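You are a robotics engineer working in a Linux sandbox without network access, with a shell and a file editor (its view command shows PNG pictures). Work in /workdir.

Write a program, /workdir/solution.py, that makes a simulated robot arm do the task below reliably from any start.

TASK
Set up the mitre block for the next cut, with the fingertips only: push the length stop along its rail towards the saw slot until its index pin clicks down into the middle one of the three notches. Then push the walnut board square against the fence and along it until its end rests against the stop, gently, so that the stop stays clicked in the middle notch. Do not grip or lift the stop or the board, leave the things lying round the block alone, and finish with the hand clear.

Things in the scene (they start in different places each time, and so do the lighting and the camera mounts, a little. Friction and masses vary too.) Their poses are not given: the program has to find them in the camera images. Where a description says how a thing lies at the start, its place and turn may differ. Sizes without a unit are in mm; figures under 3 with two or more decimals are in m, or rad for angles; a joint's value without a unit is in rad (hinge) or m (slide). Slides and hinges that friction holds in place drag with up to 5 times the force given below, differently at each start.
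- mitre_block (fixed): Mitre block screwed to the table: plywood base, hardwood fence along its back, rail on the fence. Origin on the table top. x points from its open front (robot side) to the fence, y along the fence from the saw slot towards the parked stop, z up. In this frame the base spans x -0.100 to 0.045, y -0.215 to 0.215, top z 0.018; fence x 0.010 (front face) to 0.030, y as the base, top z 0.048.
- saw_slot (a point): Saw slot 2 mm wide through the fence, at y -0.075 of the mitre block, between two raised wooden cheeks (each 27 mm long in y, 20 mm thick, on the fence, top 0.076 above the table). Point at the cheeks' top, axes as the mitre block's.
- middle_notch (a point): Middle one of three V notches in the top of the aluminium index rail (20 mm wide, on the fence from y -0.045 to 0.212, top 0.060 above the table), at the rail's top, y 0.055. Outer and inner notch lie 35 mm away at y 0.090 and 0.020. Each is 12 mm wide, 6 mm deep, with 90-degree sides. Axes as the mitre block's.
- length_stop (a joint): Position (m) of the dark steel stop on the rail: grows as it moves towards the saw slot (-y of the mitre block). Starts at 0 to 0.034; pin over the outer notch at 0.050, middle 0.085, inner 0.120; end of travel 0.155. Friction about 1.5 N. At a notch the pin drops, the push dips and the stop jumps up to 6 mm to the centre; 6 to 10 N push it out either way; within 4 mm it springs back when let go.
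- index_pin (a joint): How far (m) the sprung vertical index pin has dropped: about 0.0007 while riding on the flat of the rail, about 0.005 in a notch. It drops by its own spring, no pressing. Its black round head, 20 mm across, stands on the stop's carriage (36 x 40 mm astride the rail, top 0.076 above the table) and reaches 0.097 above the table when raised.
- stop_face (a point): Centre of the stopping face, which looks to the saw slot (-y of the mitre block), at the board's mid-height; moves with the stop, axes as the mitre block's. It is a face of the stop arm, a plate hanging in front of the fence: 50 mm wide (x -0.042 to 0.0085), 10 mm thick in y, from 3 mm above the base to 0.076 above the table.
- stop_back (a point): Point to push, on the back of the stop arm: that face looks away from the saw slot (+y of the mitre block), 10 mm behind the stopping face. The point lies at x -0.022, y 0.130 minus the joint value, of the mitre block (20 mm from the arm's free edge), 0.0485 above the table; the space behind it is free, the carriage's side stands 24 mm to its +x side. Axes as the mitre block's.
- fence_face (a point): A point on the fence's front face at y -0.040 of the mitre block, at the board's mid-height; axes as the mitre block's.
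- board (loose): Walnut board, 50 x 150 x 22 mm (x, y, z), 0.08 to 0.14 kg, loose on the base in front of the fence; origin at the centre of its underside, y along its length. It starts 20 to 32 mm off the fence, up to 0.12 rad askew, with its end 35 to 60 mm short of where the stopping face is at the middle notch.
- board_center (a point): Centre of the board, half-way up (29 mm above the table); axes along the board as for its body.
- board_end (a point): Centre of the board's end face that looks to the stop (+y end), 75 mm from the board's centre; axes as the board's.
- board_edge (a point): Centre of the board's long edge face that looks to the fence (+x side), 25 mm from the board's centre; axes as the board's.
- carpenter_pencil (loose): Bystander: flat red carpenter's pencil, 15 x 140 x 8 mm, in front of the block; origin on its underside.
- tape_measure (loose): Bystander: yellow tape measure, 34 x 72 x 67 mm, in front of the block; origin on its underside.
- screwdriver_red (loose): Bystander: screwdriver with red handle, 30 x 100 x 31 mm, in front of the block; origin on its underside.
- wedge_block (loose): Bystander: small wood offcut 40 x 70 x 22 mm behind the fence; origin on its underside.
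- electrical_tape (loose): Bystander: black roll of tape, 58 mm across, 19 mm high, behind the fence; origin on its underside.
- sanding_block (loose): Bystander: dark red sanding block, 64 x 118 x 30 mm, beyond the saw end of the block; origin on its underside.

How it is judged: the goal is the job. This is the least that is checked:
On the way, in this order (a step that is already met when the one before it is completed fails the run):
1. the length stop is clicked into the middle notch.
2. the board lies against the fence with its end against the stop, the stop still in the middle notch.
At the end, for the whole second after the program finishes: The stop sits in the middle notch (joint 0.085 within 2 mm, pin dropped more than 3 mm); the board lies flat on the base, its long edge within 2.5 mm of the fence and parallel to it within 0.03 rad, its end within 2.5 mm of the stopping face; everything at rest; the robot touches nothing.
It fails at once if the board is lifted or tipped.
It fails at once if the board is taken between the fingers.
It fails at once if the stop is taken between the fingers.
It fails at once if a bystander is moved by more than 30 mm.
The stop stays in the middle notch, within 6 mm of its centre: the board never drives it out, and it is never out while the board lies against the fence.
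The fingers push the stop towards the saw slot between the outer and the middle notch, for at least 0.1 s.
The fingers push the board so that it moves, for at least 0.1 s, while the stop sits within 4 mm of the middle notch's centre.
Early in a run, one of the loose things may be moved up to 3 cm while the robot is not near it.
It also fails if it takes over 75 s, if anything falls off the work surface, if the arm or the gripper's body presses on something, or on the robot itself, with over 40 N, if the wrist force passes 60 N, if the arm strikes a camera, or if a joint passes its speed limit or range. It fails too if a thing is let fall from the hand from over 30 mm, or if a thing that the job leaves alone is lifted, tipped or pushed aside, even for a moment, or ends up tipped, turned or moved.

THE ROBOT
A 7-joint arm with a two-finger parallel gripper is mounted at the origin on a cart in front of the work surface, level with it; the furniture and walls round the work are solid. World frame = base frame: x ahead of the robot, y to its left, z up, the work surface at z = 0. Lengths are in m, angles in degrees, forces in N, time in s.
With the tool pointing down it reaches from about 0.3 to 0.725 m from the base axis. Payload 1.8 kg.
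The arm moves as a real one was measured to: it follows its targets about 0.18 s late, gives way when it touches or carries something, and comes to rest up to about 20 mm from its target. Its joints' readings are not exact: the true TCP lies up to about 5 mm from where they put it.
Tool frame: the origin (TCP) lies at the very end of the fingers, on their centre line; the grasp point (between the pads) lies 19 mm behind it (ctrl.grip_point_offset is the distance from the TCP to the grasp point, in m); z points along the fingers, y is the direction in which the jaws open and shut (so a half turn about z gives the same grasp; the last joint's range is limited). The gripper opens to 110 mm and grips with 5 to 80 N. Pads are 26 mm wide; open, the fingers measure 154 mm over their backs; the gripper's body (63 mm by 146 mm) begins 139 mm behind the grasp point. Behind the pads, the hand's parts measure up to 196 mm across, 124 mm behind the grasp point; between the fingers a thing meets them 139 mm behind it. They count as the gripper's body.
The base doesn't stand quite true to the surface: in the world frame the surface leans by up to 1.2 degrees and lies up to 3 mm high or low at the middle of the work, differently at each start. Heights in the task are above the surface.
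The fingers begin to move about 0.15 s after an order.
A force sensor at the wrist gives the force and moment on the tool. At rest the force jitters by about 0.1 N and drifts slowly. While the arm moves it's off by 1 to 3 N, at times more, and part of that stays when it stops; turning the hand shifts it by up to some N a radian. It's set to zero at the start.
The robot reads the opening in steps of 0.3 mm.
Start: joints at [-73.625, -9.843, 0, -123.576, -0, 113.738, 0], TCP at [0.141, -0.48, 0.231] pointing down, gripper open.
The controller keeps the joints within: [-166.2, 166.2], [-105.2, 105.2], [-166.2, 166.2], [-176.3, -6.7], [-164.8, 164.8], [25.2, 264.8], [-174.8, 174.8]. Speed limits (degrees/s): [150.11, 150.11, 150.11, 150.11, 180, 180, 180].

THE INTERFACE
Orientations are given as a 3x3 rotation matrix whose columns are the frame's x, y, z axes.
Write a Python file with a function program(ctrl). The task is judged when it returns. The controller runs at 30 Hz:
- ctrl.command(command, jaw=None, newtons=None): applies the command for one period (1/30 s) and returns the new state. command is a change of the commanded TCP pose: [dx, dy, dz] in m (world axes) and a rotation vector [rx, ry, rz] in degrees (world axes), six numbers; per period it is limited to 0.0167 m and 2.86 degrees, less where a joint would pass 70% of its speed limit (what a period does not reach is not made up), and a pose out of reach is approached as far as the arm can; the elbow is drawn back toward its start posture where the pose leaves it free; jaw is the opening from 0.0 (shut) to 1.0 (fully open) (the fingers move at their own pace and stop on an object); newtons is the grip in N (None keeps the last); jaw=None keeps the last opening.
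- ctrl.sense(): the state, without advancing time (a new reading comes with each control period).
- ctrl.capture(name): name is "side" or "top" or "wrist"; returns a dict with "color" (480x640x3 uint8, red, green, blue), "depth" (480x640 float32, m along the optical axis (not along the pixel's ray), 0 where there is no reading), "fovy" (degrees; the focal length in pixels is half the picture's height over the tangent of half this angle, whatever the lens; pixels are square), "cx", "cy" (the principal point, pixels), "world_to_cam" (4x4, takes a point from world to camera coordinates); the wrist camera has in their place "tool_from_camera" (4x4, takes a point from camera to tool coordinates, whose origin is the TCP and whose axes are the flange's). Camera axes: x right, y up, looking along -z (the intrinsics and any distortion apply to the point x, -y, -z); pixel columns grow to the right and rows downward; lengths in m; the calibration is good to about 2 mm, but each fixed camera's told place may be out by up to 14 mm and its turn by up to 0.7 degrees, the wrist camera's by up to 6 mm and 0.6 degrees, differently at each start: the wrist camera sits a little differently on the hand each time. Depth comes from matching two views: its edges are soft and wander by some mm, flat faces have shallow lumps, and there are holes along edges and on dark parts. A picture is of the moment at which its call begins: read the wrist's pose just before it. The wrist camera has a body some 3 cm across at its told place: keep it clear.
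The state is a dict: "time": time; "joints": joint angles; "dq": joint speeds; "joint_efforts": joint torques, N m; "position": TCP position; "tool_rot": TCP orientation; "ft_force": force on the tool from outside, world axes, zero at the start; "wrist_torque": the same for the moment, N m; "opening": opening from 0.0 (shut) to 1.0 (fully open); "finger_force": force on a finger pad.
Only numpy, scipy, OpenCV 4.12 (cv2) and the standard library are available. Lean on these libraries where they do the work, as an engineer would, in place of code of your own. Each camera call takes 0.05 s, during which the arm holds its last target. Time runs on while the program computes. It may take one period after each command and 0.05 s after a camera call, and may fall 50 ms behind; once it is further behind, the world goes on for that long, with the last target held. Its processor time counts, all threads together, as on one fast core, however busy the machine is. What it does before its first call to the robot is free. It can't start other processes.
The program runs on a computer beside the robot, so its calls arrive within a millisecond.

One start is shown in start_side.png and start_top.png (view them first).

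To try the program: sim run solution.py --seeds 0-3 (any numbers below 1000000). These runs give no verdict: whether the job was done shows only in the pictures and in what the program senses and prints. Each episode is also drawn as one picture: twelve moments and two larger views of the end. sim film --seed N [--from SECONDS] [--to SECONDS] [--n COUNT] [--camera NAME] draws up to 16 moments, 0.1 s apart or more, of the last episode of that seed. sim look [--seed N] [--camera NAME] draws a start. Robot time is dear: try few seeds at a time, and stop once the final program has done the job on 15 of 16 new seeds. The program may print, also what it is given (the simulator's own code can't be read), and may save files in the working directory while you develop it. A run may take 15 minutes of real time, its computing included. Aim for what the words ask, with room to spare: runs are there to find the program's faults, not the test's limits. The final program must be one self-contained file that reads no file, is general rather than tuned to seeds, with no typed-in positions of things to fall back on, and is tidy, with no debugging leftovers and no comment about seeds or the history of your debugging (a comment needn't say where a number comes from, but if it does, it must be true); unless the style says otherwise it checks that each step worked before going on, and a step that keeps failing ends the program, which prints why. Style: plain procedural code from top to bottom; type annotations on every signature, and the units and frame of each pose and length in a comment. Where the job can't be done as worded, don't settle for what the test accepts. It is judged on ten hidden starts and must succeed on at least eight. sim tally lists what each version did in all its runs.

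```bash
cd /workdir; ls -la; sim --help; nproc; python3 -c "import numpy, scipy, cv2; print(numpy.__version__, scipy.__version__)"
```

View /workdir/start_side.png

View /workdir/start_top.png

```text
total 876
drwxr-xr-x  3 agent agent   4096 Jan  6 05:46 .
drwxr-xr-x 23 root  root    4096 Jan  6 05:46 ..
drwxr-xr-x  2 agent agent   4096 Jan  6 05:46 pics
-rw-r--r--  1 agent agent 477292 Jan  1  1970 start_side.png
-rw-r--r--  1 agent agent 403708 Jan  1  1970 start_top.png
usage: sim [-h] {run,look,film,tally} ...

positional arguments:
  {run,look,film,tally}

options:
  -h, --help            show this help message and exit
4
2.3.5 1.16.1
```

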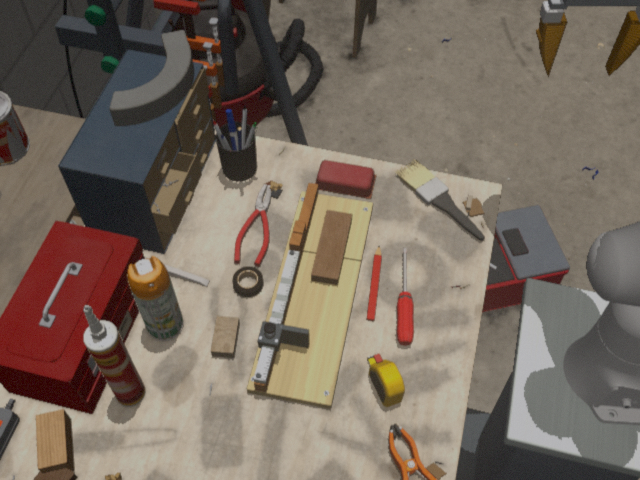

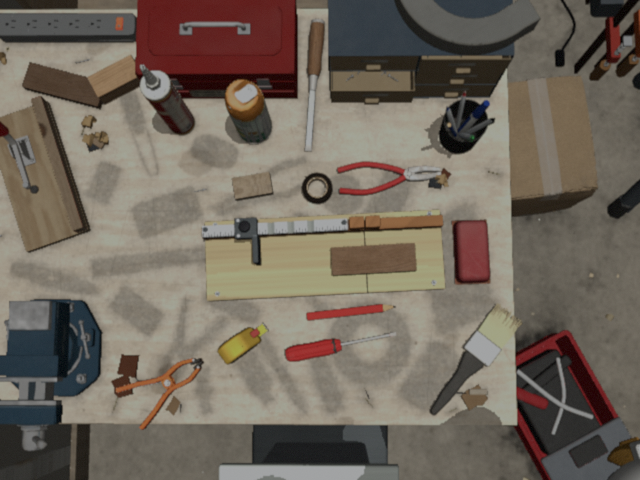

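```bash
cd /workdir; for c in run look film tally; do sim $c --help; done; ls pics; sim tally
```

```text
usage: sim run [-h] [--seeds SEEDS] [--film] program

positional arguments:
  program

options:
  -h, --help     show this help message and exit
  --seeds SEEDS
  --film
usage: sim look [-h] [--seed SEED] [--camera CAMERA]

options:
  -h, --help       show this help message and exit
  --seed SEED
  --camera CAMERA
usage: sim film [-h] [--seed SEED] [--from START] [--to STOP] [--n N]
                [--camera CAMERA]

options:
  -h, --help       show this help message and exit
  --seed SEED
  --from START
  --to STOP
  --n N
  --camera CAMERA
usage: sim tally [-h] [program]

positional arguments:
  program

options:
  -h, --help  show this help message and exit
no runs yet
```

```bash
cd /workdir; mkdir -p dev data; cat > dev/probe1.py <<'E'
import numpy as np, pickle, time
from scipy.spatial.transform import Rotation as Ro
def program(ctrl):
    out={}; log=[]
    s=ctrl.sense(); print(s); print([a for a in dir(ctrl) if not a.startswith('_')])
    out['top']=ctrl.capture('top'); out['side']=ctrl.capture('side')
    tp=np.array(s['position']); tR=np.array(s['tool_rot'])
    def go(p,R,v=0.25,hold=1.0,jaw=0.0):
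        nonlocal tp,tR
        rv=Ro.from_matrix(R@tR.T).as_rotvec(degrees=True); d=np.array(p)-tp
        n=int(max(np.linalg.norm(d)/v*30*1.5,np.linalg.norm(rv)/1.3,1))
        u=np.diff((1-np.cos(np.linspace(0,np.pi,n+1)))/2)
        for k in u:
            s=ctrl.command(list(d*k)+list(rv*k),jaw=jaw); tp=tp+d*k; log.append((tp.copy(),s))
        tR=R
        for i in range(int(hold*30)): s=ctrl.command([0]*6); log.append((tp.copy(),s))
        print(p,np.round(s['position'],4),np.round(Ro.from_matrix(np.array(s['tool_rot'])@R.T).as_rotvec(degrees=True),2),np.round(s['ft_force'],2),np.round(s['joints'],1))
    def snap(n):
        s=ctrl.sense(); out[n]=(s,ctrl.capture('wrist'))
    snap('w0')
    R0=tR.copy()
    go([0.38,-0.3,0.26],Ro.from_euler('z',35,degrees=True).as_matrix()@R0,hold=0)
    R1=np.array([[1,0,0],[0,-1,0],[0,0,-1.]])
    go([0.48,0,0.24],R1); snap('w1')
    out['top1']=ctrl.capture('top'); out['side1']=ctrl.capture('side')
    go([0.48,0,0.15],R1); snap('w2')
    for d in [(0,.005,0),(0,.005,0),(0,.005,0),(0,-.005,0),(0,-.005,0),(0,-.005,0),(0.005,0,0),(0.005,0,0),(-0.005,0,0),(-0.005,0,0)]:
        go(tp+np.array(d),R1,v=0.02,hold=0.7)
    go(tp+np.array([0,0.08,0]),R1,v=0.02);snap('w3')
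    go(tp+np.array([0,-0.08,0]),R1,v=0.02)
    R2=Ro.from_euler('z',-90,degrees=True).as_matrix()@R1
    go([0.48,0,0.15],R2); snap('w4')
    out['top2']=ctrl.capture('top'); out['side2']=ctrl.capture('side')
    out['log']=log
    pickle.dump(out,open('/workdir/data/p1_%d.pkl'%int(time.time()),'wb'))
E
sim run dev/probe1.py --seeds 0; ls data pics
```

```text
seed 0: ran (36.05 s)
  peaks (forces smoothed over 0.04 s; joint_speed as a share of its limit): {'wrist_N': 2.17, 'joint_speed': 0.34}
  printed:
    {'time': 0.0, 'joints': array([-7.36251571e+01, -9.70358402e+00,  1.47368888e-04, -1.23633002e+02,
           -1.05927154e-05,  1.13742716e+02,  1.44808362e-04]), 'dq': array([-0.07646085, -0.04613816, -0.06873828, -0.01765069,  0.0408022 ,
            0.10963345,  0.02303325]), 'joint_efforts': array([-8.50832508e-02, -2.71144975e+01, -2.38909928e-01,  2.55702080e+01,
            7.41121804e-01,  2.76903708e+00, -2.43798233e-03]), 'position': array([ 0.14078605, -0.47912241,  0.2294537 ]), 'tool_rot': array([[ 2.81918800e-01, -9.59437828e-01, -9.19241673e-04],
           [-9.59432735e-01, -2.81920298e-01,  3.12621863e-03],
           [-3.25856530e-03,  6.10747840e-07, -9.99994691e-01]]), 'ft_force': array([0., 0., 0.]), 'wrist_torque': array([-0.00299277, -0.00193583, -0.0045016 ]), 'finger_force': 0.0, 'opening': 1.0005882352941178}
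    ['IKError', 'capture', 'command', 'grip_point_offset', 'sense']
    [0.38, -0.3, 0.26] [ 0.3721 -0.3062  0.254 ] [-1.34 -0.02 -2.1 ] [-0.75  0.5  -0.46] [ -52.7  -14.7   12.7 -125.     2.4  111.3   -0.5]
    [0.48, 0, 0.24] [0.4727 0.0036 0.2367] [ 0.57  0.3  -0.76] [-4.8  -2.5  -0.28] [ -16.2  -15.    14.9 -127.5    4.8  112.5   -2.8]
    [0.48, 0, 0.15] [0.478  0.0038 0.1431] [1.07 0.85 0.63] [-4.8  -2.27  0.06] [  -9.7   -7.9    9.3 -134.7    2.9  126.    -2.8]
    [0.48  0.005 0.15 ] [0.478  0.0084 0.1435] [1.06 0.82 0.85] [-4.63 -2.32 -0.01] [  -6.6   -7.9    6.8 -134.7    2.5  126.    -2.1]
    [0.48 0.01 0.15] [0.4779 0.0133 0.1437] [1.02 0.82 0.85] [-4.8  -2.38  0.21] [  -4.3   -7.9    5.2 -134.7    2.2  126.    -1.3]
    [0.48  0.015 0.15 ] [0.4778 0.0182 0.1438] [0.99 0.82 0.84] [-4.87 -2.56 -0.01] [  -2.5   -7.9    4.  -134.7    1.9  126.    -0.5]
    [0.48 0.01 0.15] [0.478  0.0134 0.1439] [0.92 0.81 0.51] [-4.84 -2.2   0.09] [  -1.8   -7.9    2.8 -134.7    1.6  126.    -0.5]
    [0.48  0.005 0.15 ] [0.4781 0.0085 0.1439] [0.85 0.8  0.14] [-4.63 -2.19 -0.13] [  -1.4   -7.9    1.9 -134.7    1.4  126.    -0.5]
    [4.80000000e-01 1.73472348e-18 1.50000000e-01] [0.4781 0.0035 0.144 ] [ 0.77  0.8  -0.28] [-4.68 -1.93  0.16] [  -1.4   -7.9    1.3 -134.7    1.2  126.    -0.5]
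    [4.85000000e-01 1.47722546e-18 1.50000000e-01] [0.4793 0.0035 0.1445] [ 0.77  0.63 -0.26] [-5.17 -1.96 -0.02] [  -1.2   -7.9    1.2 -134.7    1.2  126.1   -0.5]
    [4.90000000e-01 1.47722546e-18 1.50000000e-01] [0.4827 0.0035 0.1474] [ 0.77  0.26 -0.25] [-4.81 -2.3  -0.34] [  -1.1   -7.9    1.1 -134.3    1.1  126.1   -0.5]
    [4.85000000e-01 1.47722546e-18 1.50000000e-01] [0.4827 0.0035 0.1474] [ 0.77  0.26 -0.24] [-4.96 -2.32 -0.26] [  -1.1   -7.9    1.  -134.3    1.1  126.1   -0.5]
    [4.80000000e-01 1.47722546e-18 1.50000000e-01] [0.4827 0.0035 0.1474] [ 0.77  0.26 -0.23] [-5.18 -2.09 -0.27] [  -1.    -7.9    1.  -134.3    1.1  126.1   -0.5]
    [0.48 0.08 0.15] [0.4758 0.0809 0.1473] [0.54 0.35 0.95] [-4.57 -2.32 -0.06] [   7.    -7.9    2.3 -134.3    1.1  126.1    7.6]
    [4.80000000e-01 4.16333634e-17 1.50000000e-01] [0.4826 0.0049 0.1473] [ 0.6   0.27 -1.16] [-4.56 -1.87  0.27] [   2.4   -7.9   -2.1 -134.3    0.4  126.1    1.2]
    [0.48, 0, 0.15] [4.826e-01 3.000e-04 1.473e-01] [-0.09  0.27  1.21] [ 0.95 -0.24  0.1 ] [  -2.9   -7.9    3.  -134.3    0.4  126.1   88.6]
seed 0 drawn, picture: /workdir/pics/film_1_0.png
1 run
data:
p1_1799214448.pkl

pics:
film_1_0.png
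```

```bash
cd /workdir; cat > dev/v1.py <<'E'
import pickle,glob,numpy as np,cv2
np.set_printoptions(precision=4,suppress=True)
o=pickle.load(open(glob.glob('data/p1_*')[0],'rb'))
def dv(d,a,b):
    im=cv2.applyColorMap(np.clip((d-a)/(b-a)*255,0,255).astype('u1'),cv2.COLORMAP_TURBO); im[d==0]=0; return im
rows=[]
for k in ['w1','w2','w3','w4']:
    c=o[k][1]; rows.append(np.hstack([c['color'][...,::-1],dv(c['depth'],0.05,0.45)]))
cv2.imwrite('pics/a.png',np.vstack(rows[:2]));cv2.imwrite('pics/b.png',np.vstack(rows[2:]))
print({k:v for k,v in c.items() if k not in('color','depth')})
rows=[]
for k in ['top','side']:
    c=o[k];print({k:v for k,v in c.items() if k not in('color','depth')})
    d=c['depth'];f=240/np.tan(np.radians(c['fovy'])/2);v,u=np.mgrid[:480,:640]
    P=np.stack([(u-c['cx'])/f*d,-(v-c['cy'])/f*d,-d,np.ones_like(d)],-1)@np.linalg.inv(c['world_to_cam']).T
    print(np.linalg.inv(c['world_to_cam']))
    z=P[...,2].copy(); z[d==0]=0
    rows.append(np.hstack([o[k+'2']['color'][...,::-1],dv(z,-0.02,0.1)]))
cv2.imwrite('pics/c.png',np.vstack(rows))
E
python3 dev/v1.py
```

View /workdir/pics/a.png

View /workdir/pics/b.png

View /workdir/pics/c.png

View /workdir/pics/film_1_0.png

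```text
{'fovy': 63.38922735232138, 'cx': 317.5494512203883, 'cy': 242.7554691998176, 'tool_from_camera': array([[-0.0004,  0.9743,  0.2254,  0.0745],
       [ 1.    ,  0.0002,  0.0007,  0.0199],
       [ 0.0007,  0.2254, -0.9743, -0.2218],
       [ 0.    ,  0.    ,  0.    ,  1.    ]])}
{'fovy': 34.49688891821671, 'cx': 331.4994308189836, 'cy': 245.37973121703465, 'world_to_cam': array([[-0.003 , -0.9999, -0.0098, -0.0283],
       [ 0.9924, -0.0042,  0.1232, -0.5394],
       [-0.1232, -0.0093,  0.9923, -1.3286],
       [ 0.    ,  0.    ,  0.    ,  1.    ]])}
[[-0.003   0.9924 -0.1232  0.3716]
 [-0.9999 -0.0042 -0.0093 -0.043 ]
 [-0.0098  0.1232  0.9923  1.3846]
 [ 0.      0.      0.      1.    ]]
{'fovy': 35.65068172112246, 'cx': 315.34040476163455, 'cy': 247.91184183374267, 'world_to_cam': array([[-0.9635, -0.2677, -0.0045,  0.4723],
       [ 0.2225, -0.8097,  0.543 , -0.1961],
       [-0.149 ,  0.5222,  0.8397, -1.2764],
       [ 0.    ,  0.    ,  0.    ,  1.    ]])}
[[-0.9635  0.2225 -0.149   0.3085]
 [-0.2677 -0.8097  0.5222  0.6341]
 [-0.0045  0.543   0.8397  1.1804]
 [ 0.      0.      0.      1.    ]]
```

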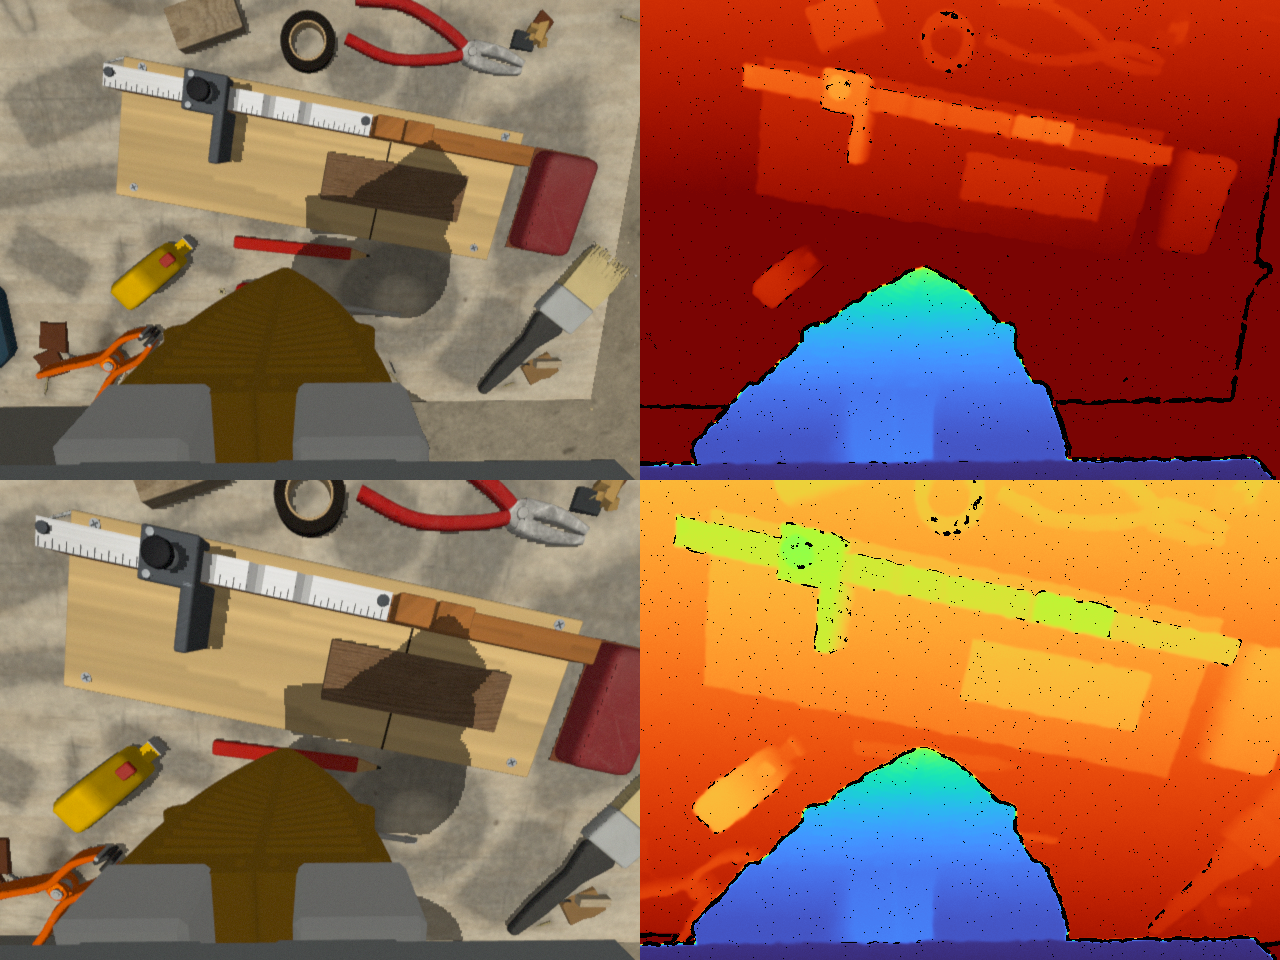

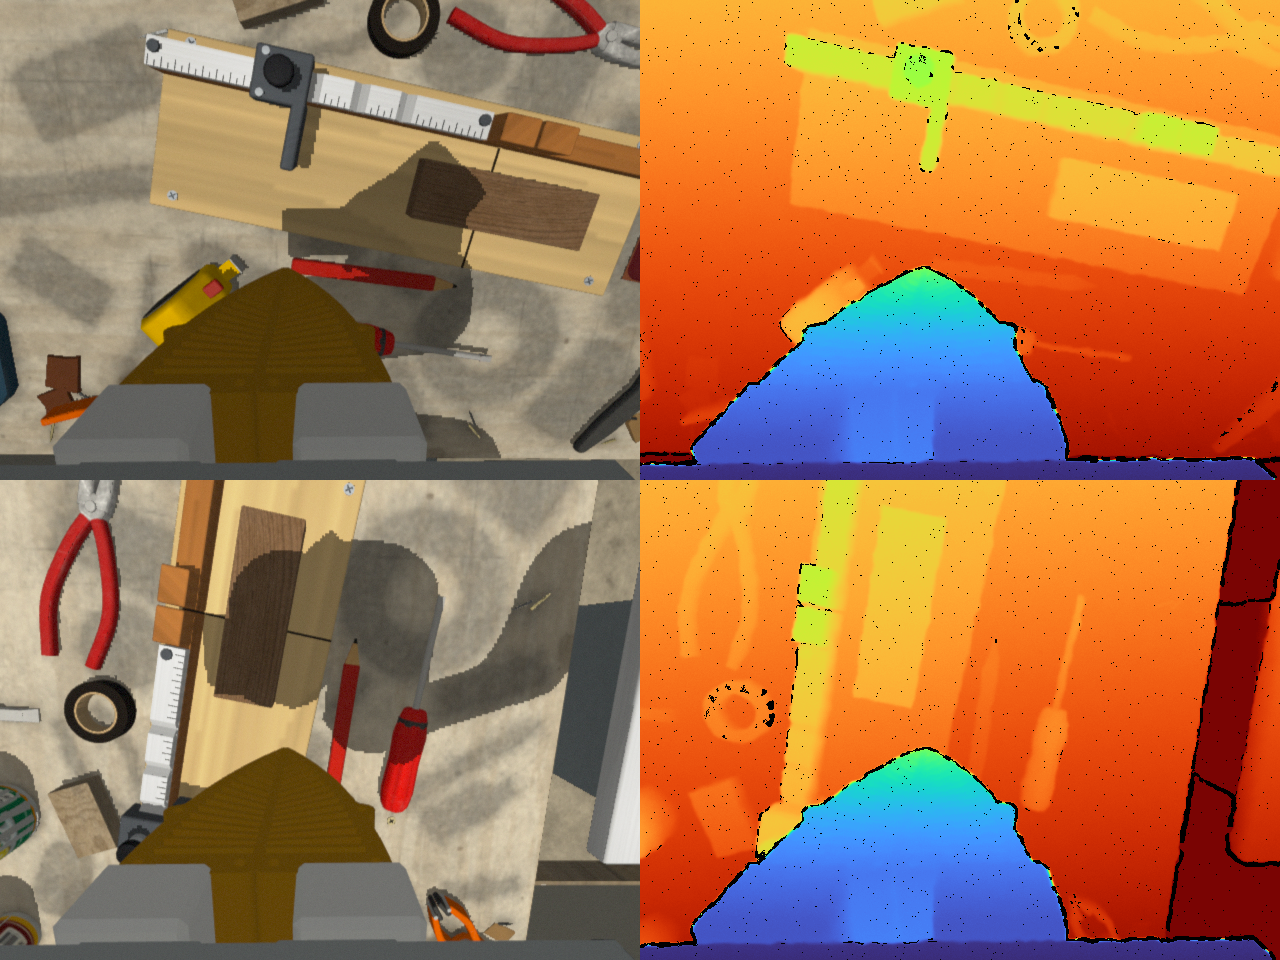

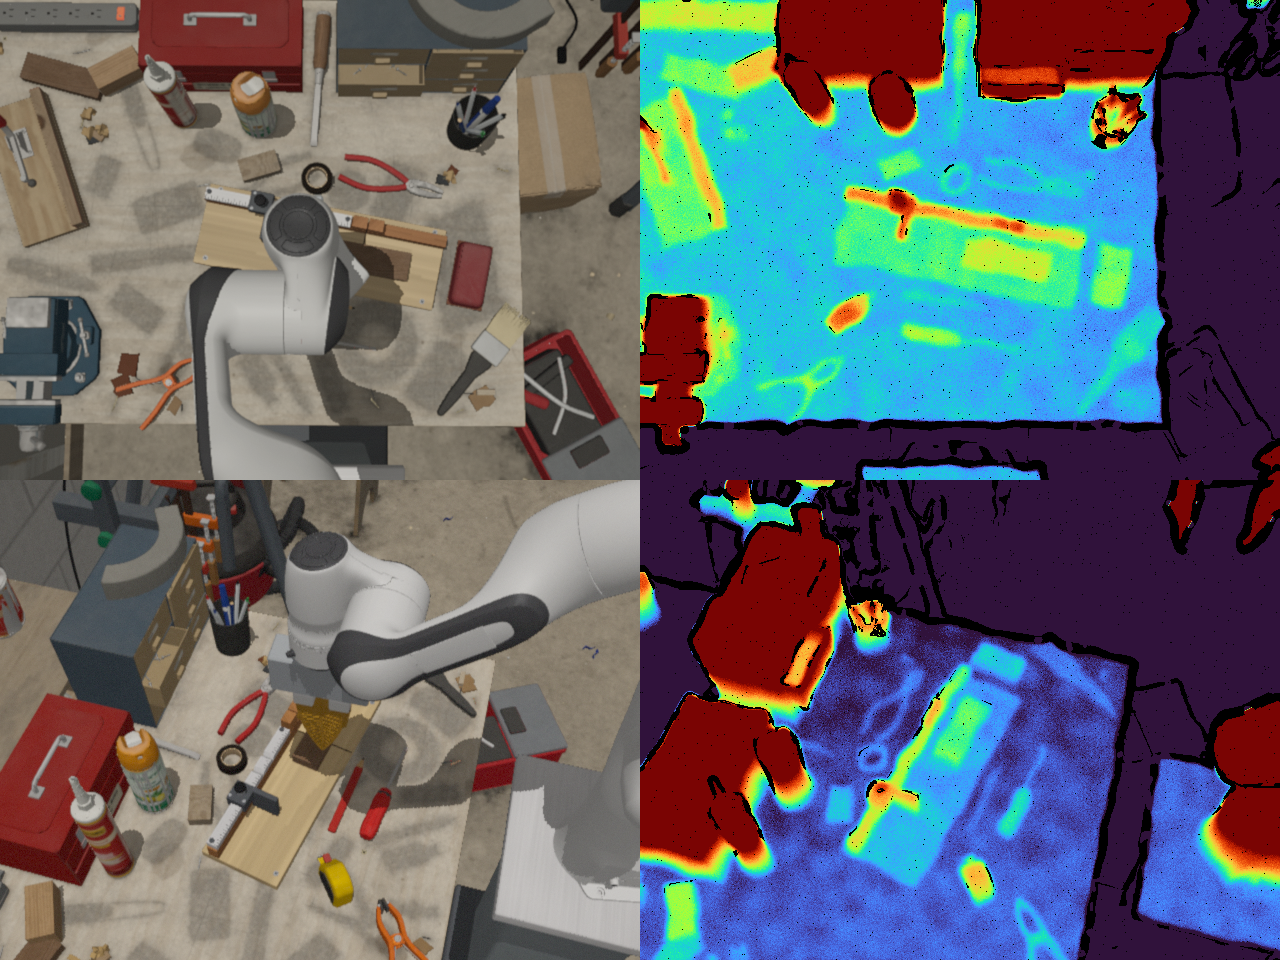

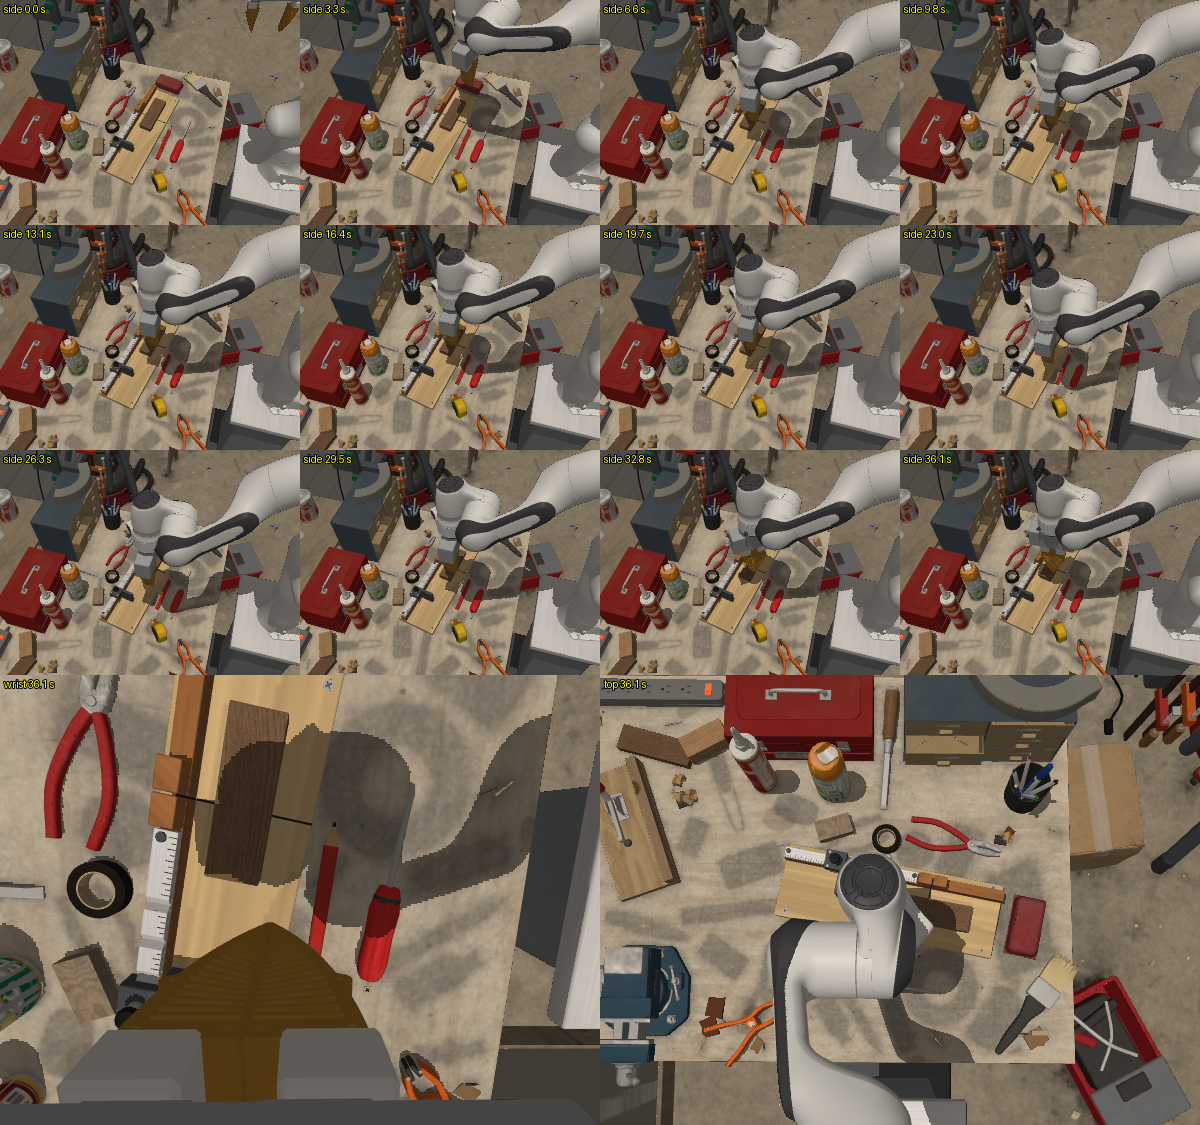

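```bash
cd /workdir; cat > dev/v2.py <<'E'
import pickle,glob,numpy as np,cv2
np.set_printoptions(precision=1,suppress=True,linewidth=150)
o=pickle.load(open(glob.glob('data/p1_*')[0],'rb'))
def cloud(c):
    d=c['depth'];f=240/np.tan(np.radians(c['fovy'])/2);v,u=np.mgrid[:480,:640]
    return np.stack([(u-c['cx'])/f*d,-(v-c['cy'])/f*d,-d,np.ones_like(d)],-1)
c=o['w1'][1]; P=(cloud(c)@c['tool_from_camera'].T)[...,:3]*1000
m=(c['depth']>0)&(P[...,2]<10)
Q=P[m]
for z in list(range(4,-30,-2))+list(range(-30,-140,-8)):
    q=Q[abs(Q[:,2]-z)<1]
    if len(q)>3: print(z,len(q),'y',np.percentile(q[:,1],[0,2,98,100]),'x',np.percentile(q[:,0],[2,50,98]))
cv2.imwrite('pics/a.png',np.vstack([cv2.resize(c['color'][250:340,200:380,::-1],None,fx=6,fy=6,interpolation=cv2.INTER_CUBIC),cv2.resize(o['side2']['color'][190:280,240:420,::-1],None,fx=6,fy=6,interpolation=cv2.INTER_CUBIC)]))
cv2.imwrite('pics/b.png',o['w0'][1]['color'][...,::-1])
try:
    import matplotlib; matplotlib.use('Agg'); import matplotlib.pyplot as plt
    L=o['log'];t=[s['time'] for _,s in L];fig,a=plt.subplots(4,1,figsize=(14,12))
    a[0].plot(t,[(s['position']-p)*1000 for p,s in L]);a[0].set_ylim(-15,15);a[1].plot(t,[s['ft_force'] for p,s in L]);a[2].plot(t,[s['position'] for p,s in L]);a[3].plot(t,[s['wrist_torque'] for p,s in L])
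    [x.grid() for x in a];plt.savefig('pics/c.png')
except Exception as e: print(e)
E
python3 dev/v2.py
```

View /workdir/pics/a.png

View /workdir/pics/b.png

```text
4 5 y [-28.9 -26.5 103.3 103.3] x [-129.2   -6.     5.9]
2 7 y [-6.3 -6.  28.7 32.3] x [-11.3   5.9   6.8]
0 6 y [-2.6 -2.4 18.8 20. ] x [-2.5  6.2  7. ]
-2 7 y [-28.1 -27.5  85.3  93.8] x [-109.5   -2.1    7.4]
-4 9 y [-136.8 -124.8   55.9   60.3] x [-88.1  -2.    7.8]
-6 13 y [-20.3 -18.1  19.1  20.6] x [-1.7  7.   8.6]
-8 19 y [-153.7 -109.4   19.5   27.6] x [-80.2   8.1   8.9]
-10 29 y [-32.5 -20.6  15.1  24.6] x [-3.9  8.2  9.1]
-12 31 y [-73.9 -41.7  11.8  15.5] x [-13.    8.2   9.1]
-14 34 y [-113.2  -46.4   44.9   88.7] x [-83.8   8.3   9.4]
-16 40 y [-30.  -26.8  93.4 200. ] x [-68.4   8.6   9.4]
-18 66 y [-109.8  -23.9   17.4   61.4] x [-37.    8.3   9.2]
-20 68 y [-23.1 -13.7  26.8  55.6] x [-1.2  8.   9.3]
-22 52 y [-20.2 -17.8  20.   21.6] x [3.9 8.2 9.1]
-24 66 y [-67.9 -24.8 132.  177.6] x [-81.    8.2   9.4]
-26 80 y [-43.1 -28.3  39.7 177.2] x [-21.5   8.4   9.2]
-28 73 y [-17.7 -15.5  27.9  29.5] x [-0.2  8.2  9.4]
-30 69 y [-46.6 -36.9  21.1  30. ] x [-5.2  8.3  9.3]
-38 112 y [-32.4 -23.1  24.9  52.5] x [1.9 8.4 9.7]
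-46 135 y [-91.8 -47.9  22.6  28.2] x [-7.2  8.6  9.9]
-54 170 y [-87.8 -27.   29.   53.6] x [1.6 8.7 9.9]
-62 237 y [-48.8 -30.9  28.   41.2] x [4.7 8.9 9.9]
-70 305 y [-115.   -31.5   30.4  157.5] x [ 4.7  8.9 10.1]
-78 348 y [-109.4  -34.4   36.5   48.4] x [5.4 9.  9.9]
-86 447 y [-94.1 -36.1  38.6  49.1] x [ 8.2  9.2 10.1]
-94 588 y [-57.3 -34.9  38.   43.3] x [7.5 9.1 9.9]
-102 704 y [-56.4 -33.2  37.1  52.3] x [ 7.6  9.1 10.1]
-110 523 y [-62.6 -37.7  38.7  61.6] x [ 1.1  9.2 10.3]
-118 1034 y [-59.  -35.4  39.5  61.1] x [ 7.4  9.5 10.3]
-126 5353 y [-66.7 -31.6  36.7 110.5] x [-11.9   1.5  11.5]
-134 1285 y [-61.  -37.2  42.8  97.5] x [-4.7 11.1 12. ]
No module named 'matplotlib'
```

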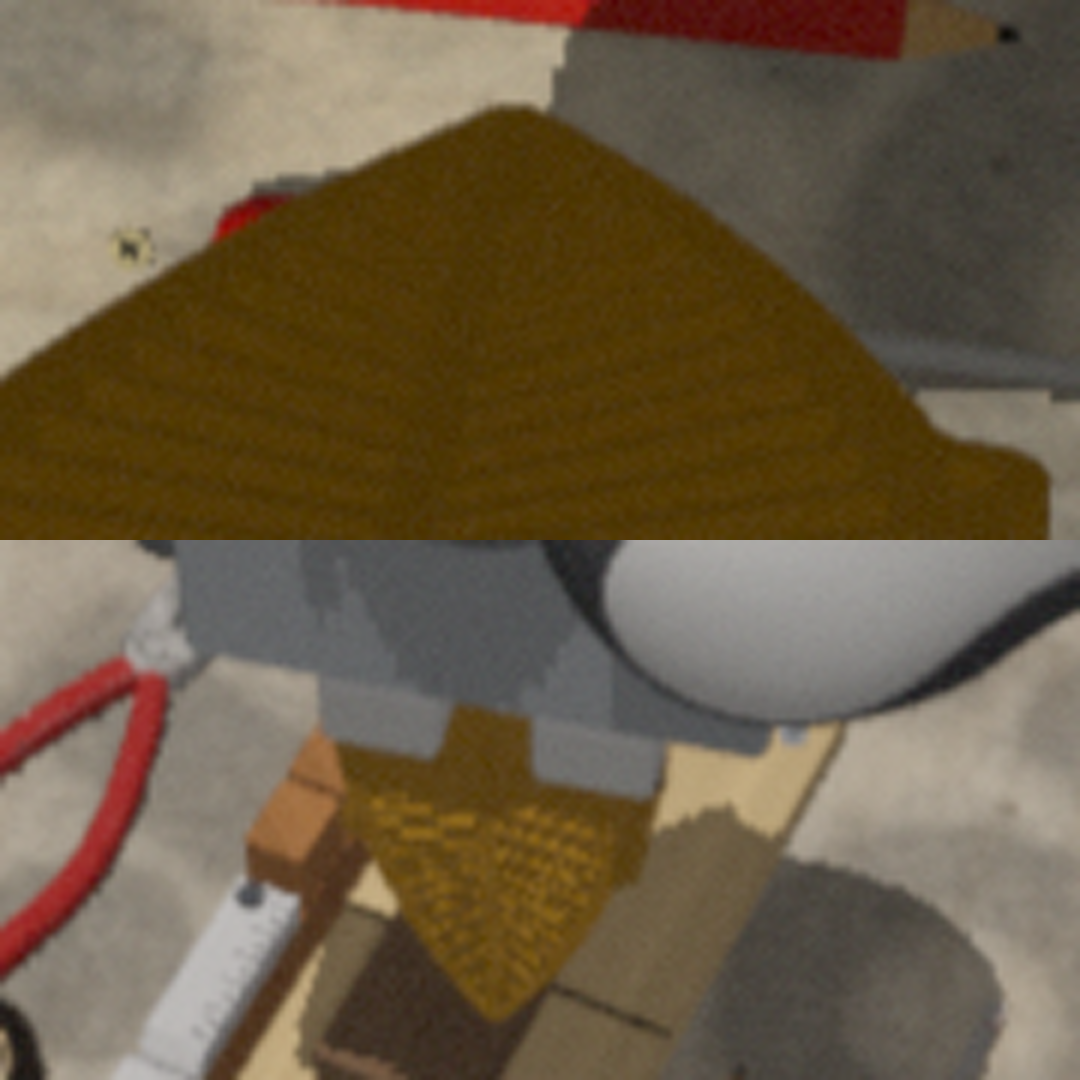

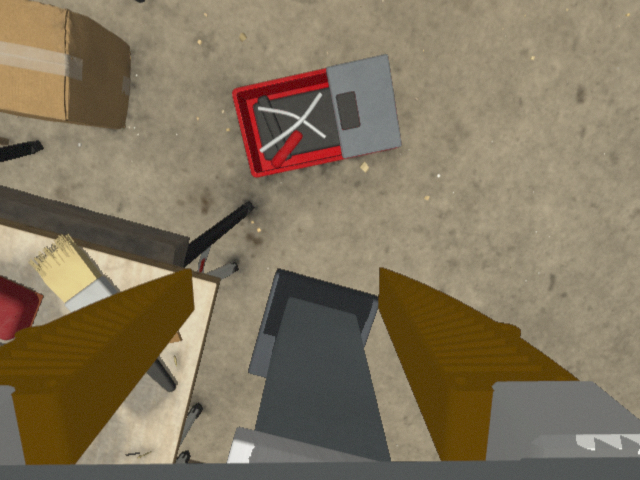

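```bash
cd /workdir; cat > dev/plot.py <<'E'
import numpy as np,cv2
def plot(fn,t,panels,W=1500,H=260,marks=()):
    t=np.array(t);ims=[]
    for name,Y,lim in panels:
        Y=np.array(Y,float).reshape(len(t),-1); im=np.full((H,W,3),255,'u1')
        lo,hi=lim or (np.nanmin(Y),np.nanmax(Y))
        X=lambda x:(50+(x-t[0])/(t[-1]-t[0])*(W-60)); Yp=lambda y:H-15-(np.clip(y,lo,hi)-lo)/(hi-lo+1e-12)*(H-30)
        st=10**np.floor(np.log10((hi-lo)/3+1e-12)); st*=1 if (hi-lo)/st<13 else 2 if (hi-lo)/st<22 else 5
        for y in np.arange(np.ceil(lo/st)*st,hi,st):
            cv2.line(im,(50,int(Yp(y))),(W,int(Yp(y))),(220,)*3);cv2.putText(im,'%.3g'%round(y,6),(2,int(Yp(y))+4),0,.4,(0,0,0))
        for x in np.arange(np.ceil(t[0]),t[-1],1 if t[-1]-t[0]<40 else 2):
            cv2.line(im,(int(X(x)),0),(int(X(x)),H),(220,)*3);cv2.putText(im,'%d'%x,(int(X(x)),H-2),0,.4,(0,0,0))
        for j in range(Y.shape[1]):
            cv2.polylines(im,[np.stack([X(t),Yp(Y[:,j])],1).astype('i4')],False,[(0,0,255),(0,160,0),(255,0,0),(0,160,200),(200,0,200),(200,160,0),(0,0,0)][j],1,cv2.LINE_AA)
        cv2.putText(im,name,(60,14),0,.5,(0,0,0));ims.append(im)
    cv2.imwrite(fn,np.vstack(ims))
E
cat > dev/v3.py <<'E'
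import pickle,glob,numpy as np,cv2
from plot import plot
o=pickle.load(open(glob.glob('data/p1_*')[0],'rb'))
L=o['log'];t=[s['time'] for _,s in L]
plot('pics/c.png',t,[('err',[(s['position']-p)*1000 for p,s in L],(-15,15)),('F',[s['ft_force'] for p,s in L],None),('pos',[s['position'] for p,s in L],None),('T',[s['wrist_torque'] for p,s in L],None),('tau',[s['joint_efforts']-L[400][1]['joint_efforts'] for p,s in L],(-4,4))])
from scipy.optimize import least_squares
def cloud(c):
    d=c['depth'];f=240/np.tan(np.radians(c['fovy'])/2);v,u=np.mgrid[:480,:640]
    return np.stack([(u-c['cx'])/f*d,-(v-c['cy'])/f*d,-d,np.ones_like(d)],-1)
ims=[]
for k in ['w1','w3']:
    s,c=o[k];T=np.eye(4);T[:3,:3]=s['tool_rot'];T[:3,3]=s['position']
    P=(cloud(c)@(T@c['tool_from_camera']).T)[...,:3]
    m=(c['depth']>0)&(abs(P[...,2])<0.012)
    for i in range(6):
        A=np.c_[P[m][:,:2],np.ones(m.sum())];co=np.linalg.lstsq(A,P[m][:,2],rcond=None)[0]
        h=P[...,2]-P[...,0]*co[0]-P[...,1]*co[1]-co[2];m=(c['depth']>0)&(abs(h)<max(0.002,0.006-.001*i))
    print(co,h[m].std())
    hh,e=np.histogram(h[c['depth']>0]*1000,np.arange(-5,105,1));print([(int(e[i]),int(hh[i])) for i in range(1,len(hh)-1) if hh[i]>hh[i-1] and hh[i]>hh[i+1] and hh[i]>80])
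    ims.append(np.hstack([cv2.applyColorMap(np.clip((h-a)/(b-a)*255,0,255).astype('u1'),cv2.COLORMAP_TURBO) for a,b in[(-.005,.025),(0.015,0.1)]]))
cv2.imwrite('pics/a.png',np.vstack(ims))
E
python3 dev/v3.py; for s in 1 2 3 4; do sim look --seed $s --camera top; done
```

View /workdir/pics/c.png

View /workdir/pics/a.png

```text
[0.00544874 0.0115353  0.00288674] 0.0008440136245199811
[(-1, 47737), (8, 1516), (13, 2699), (18, 12902), (22, 1517), (29, 1618), (34, 203), (40, 2512), (48, 770), (52, 155), (55, 296), (60, 1393), (66, 258), (75, 809), (96, 125)]
[0.00685761 0.01397442 0.00195026] 0.0007682626733333636
[(-1, 54514), (8, 1642), (13, 2287), (18, 21645), (27, 300), (30, 256), (33, 250), (40, 4319), (48, 818), (60, 2815), (66, 262), (76, 1738), (96, 252)]
picture: /workdir/pics/look_1.png
picture: /workdir/pics/look_2.png
picture: /workdir/pics/look_3.png
picture: /workdir/pics/look_4.png
```

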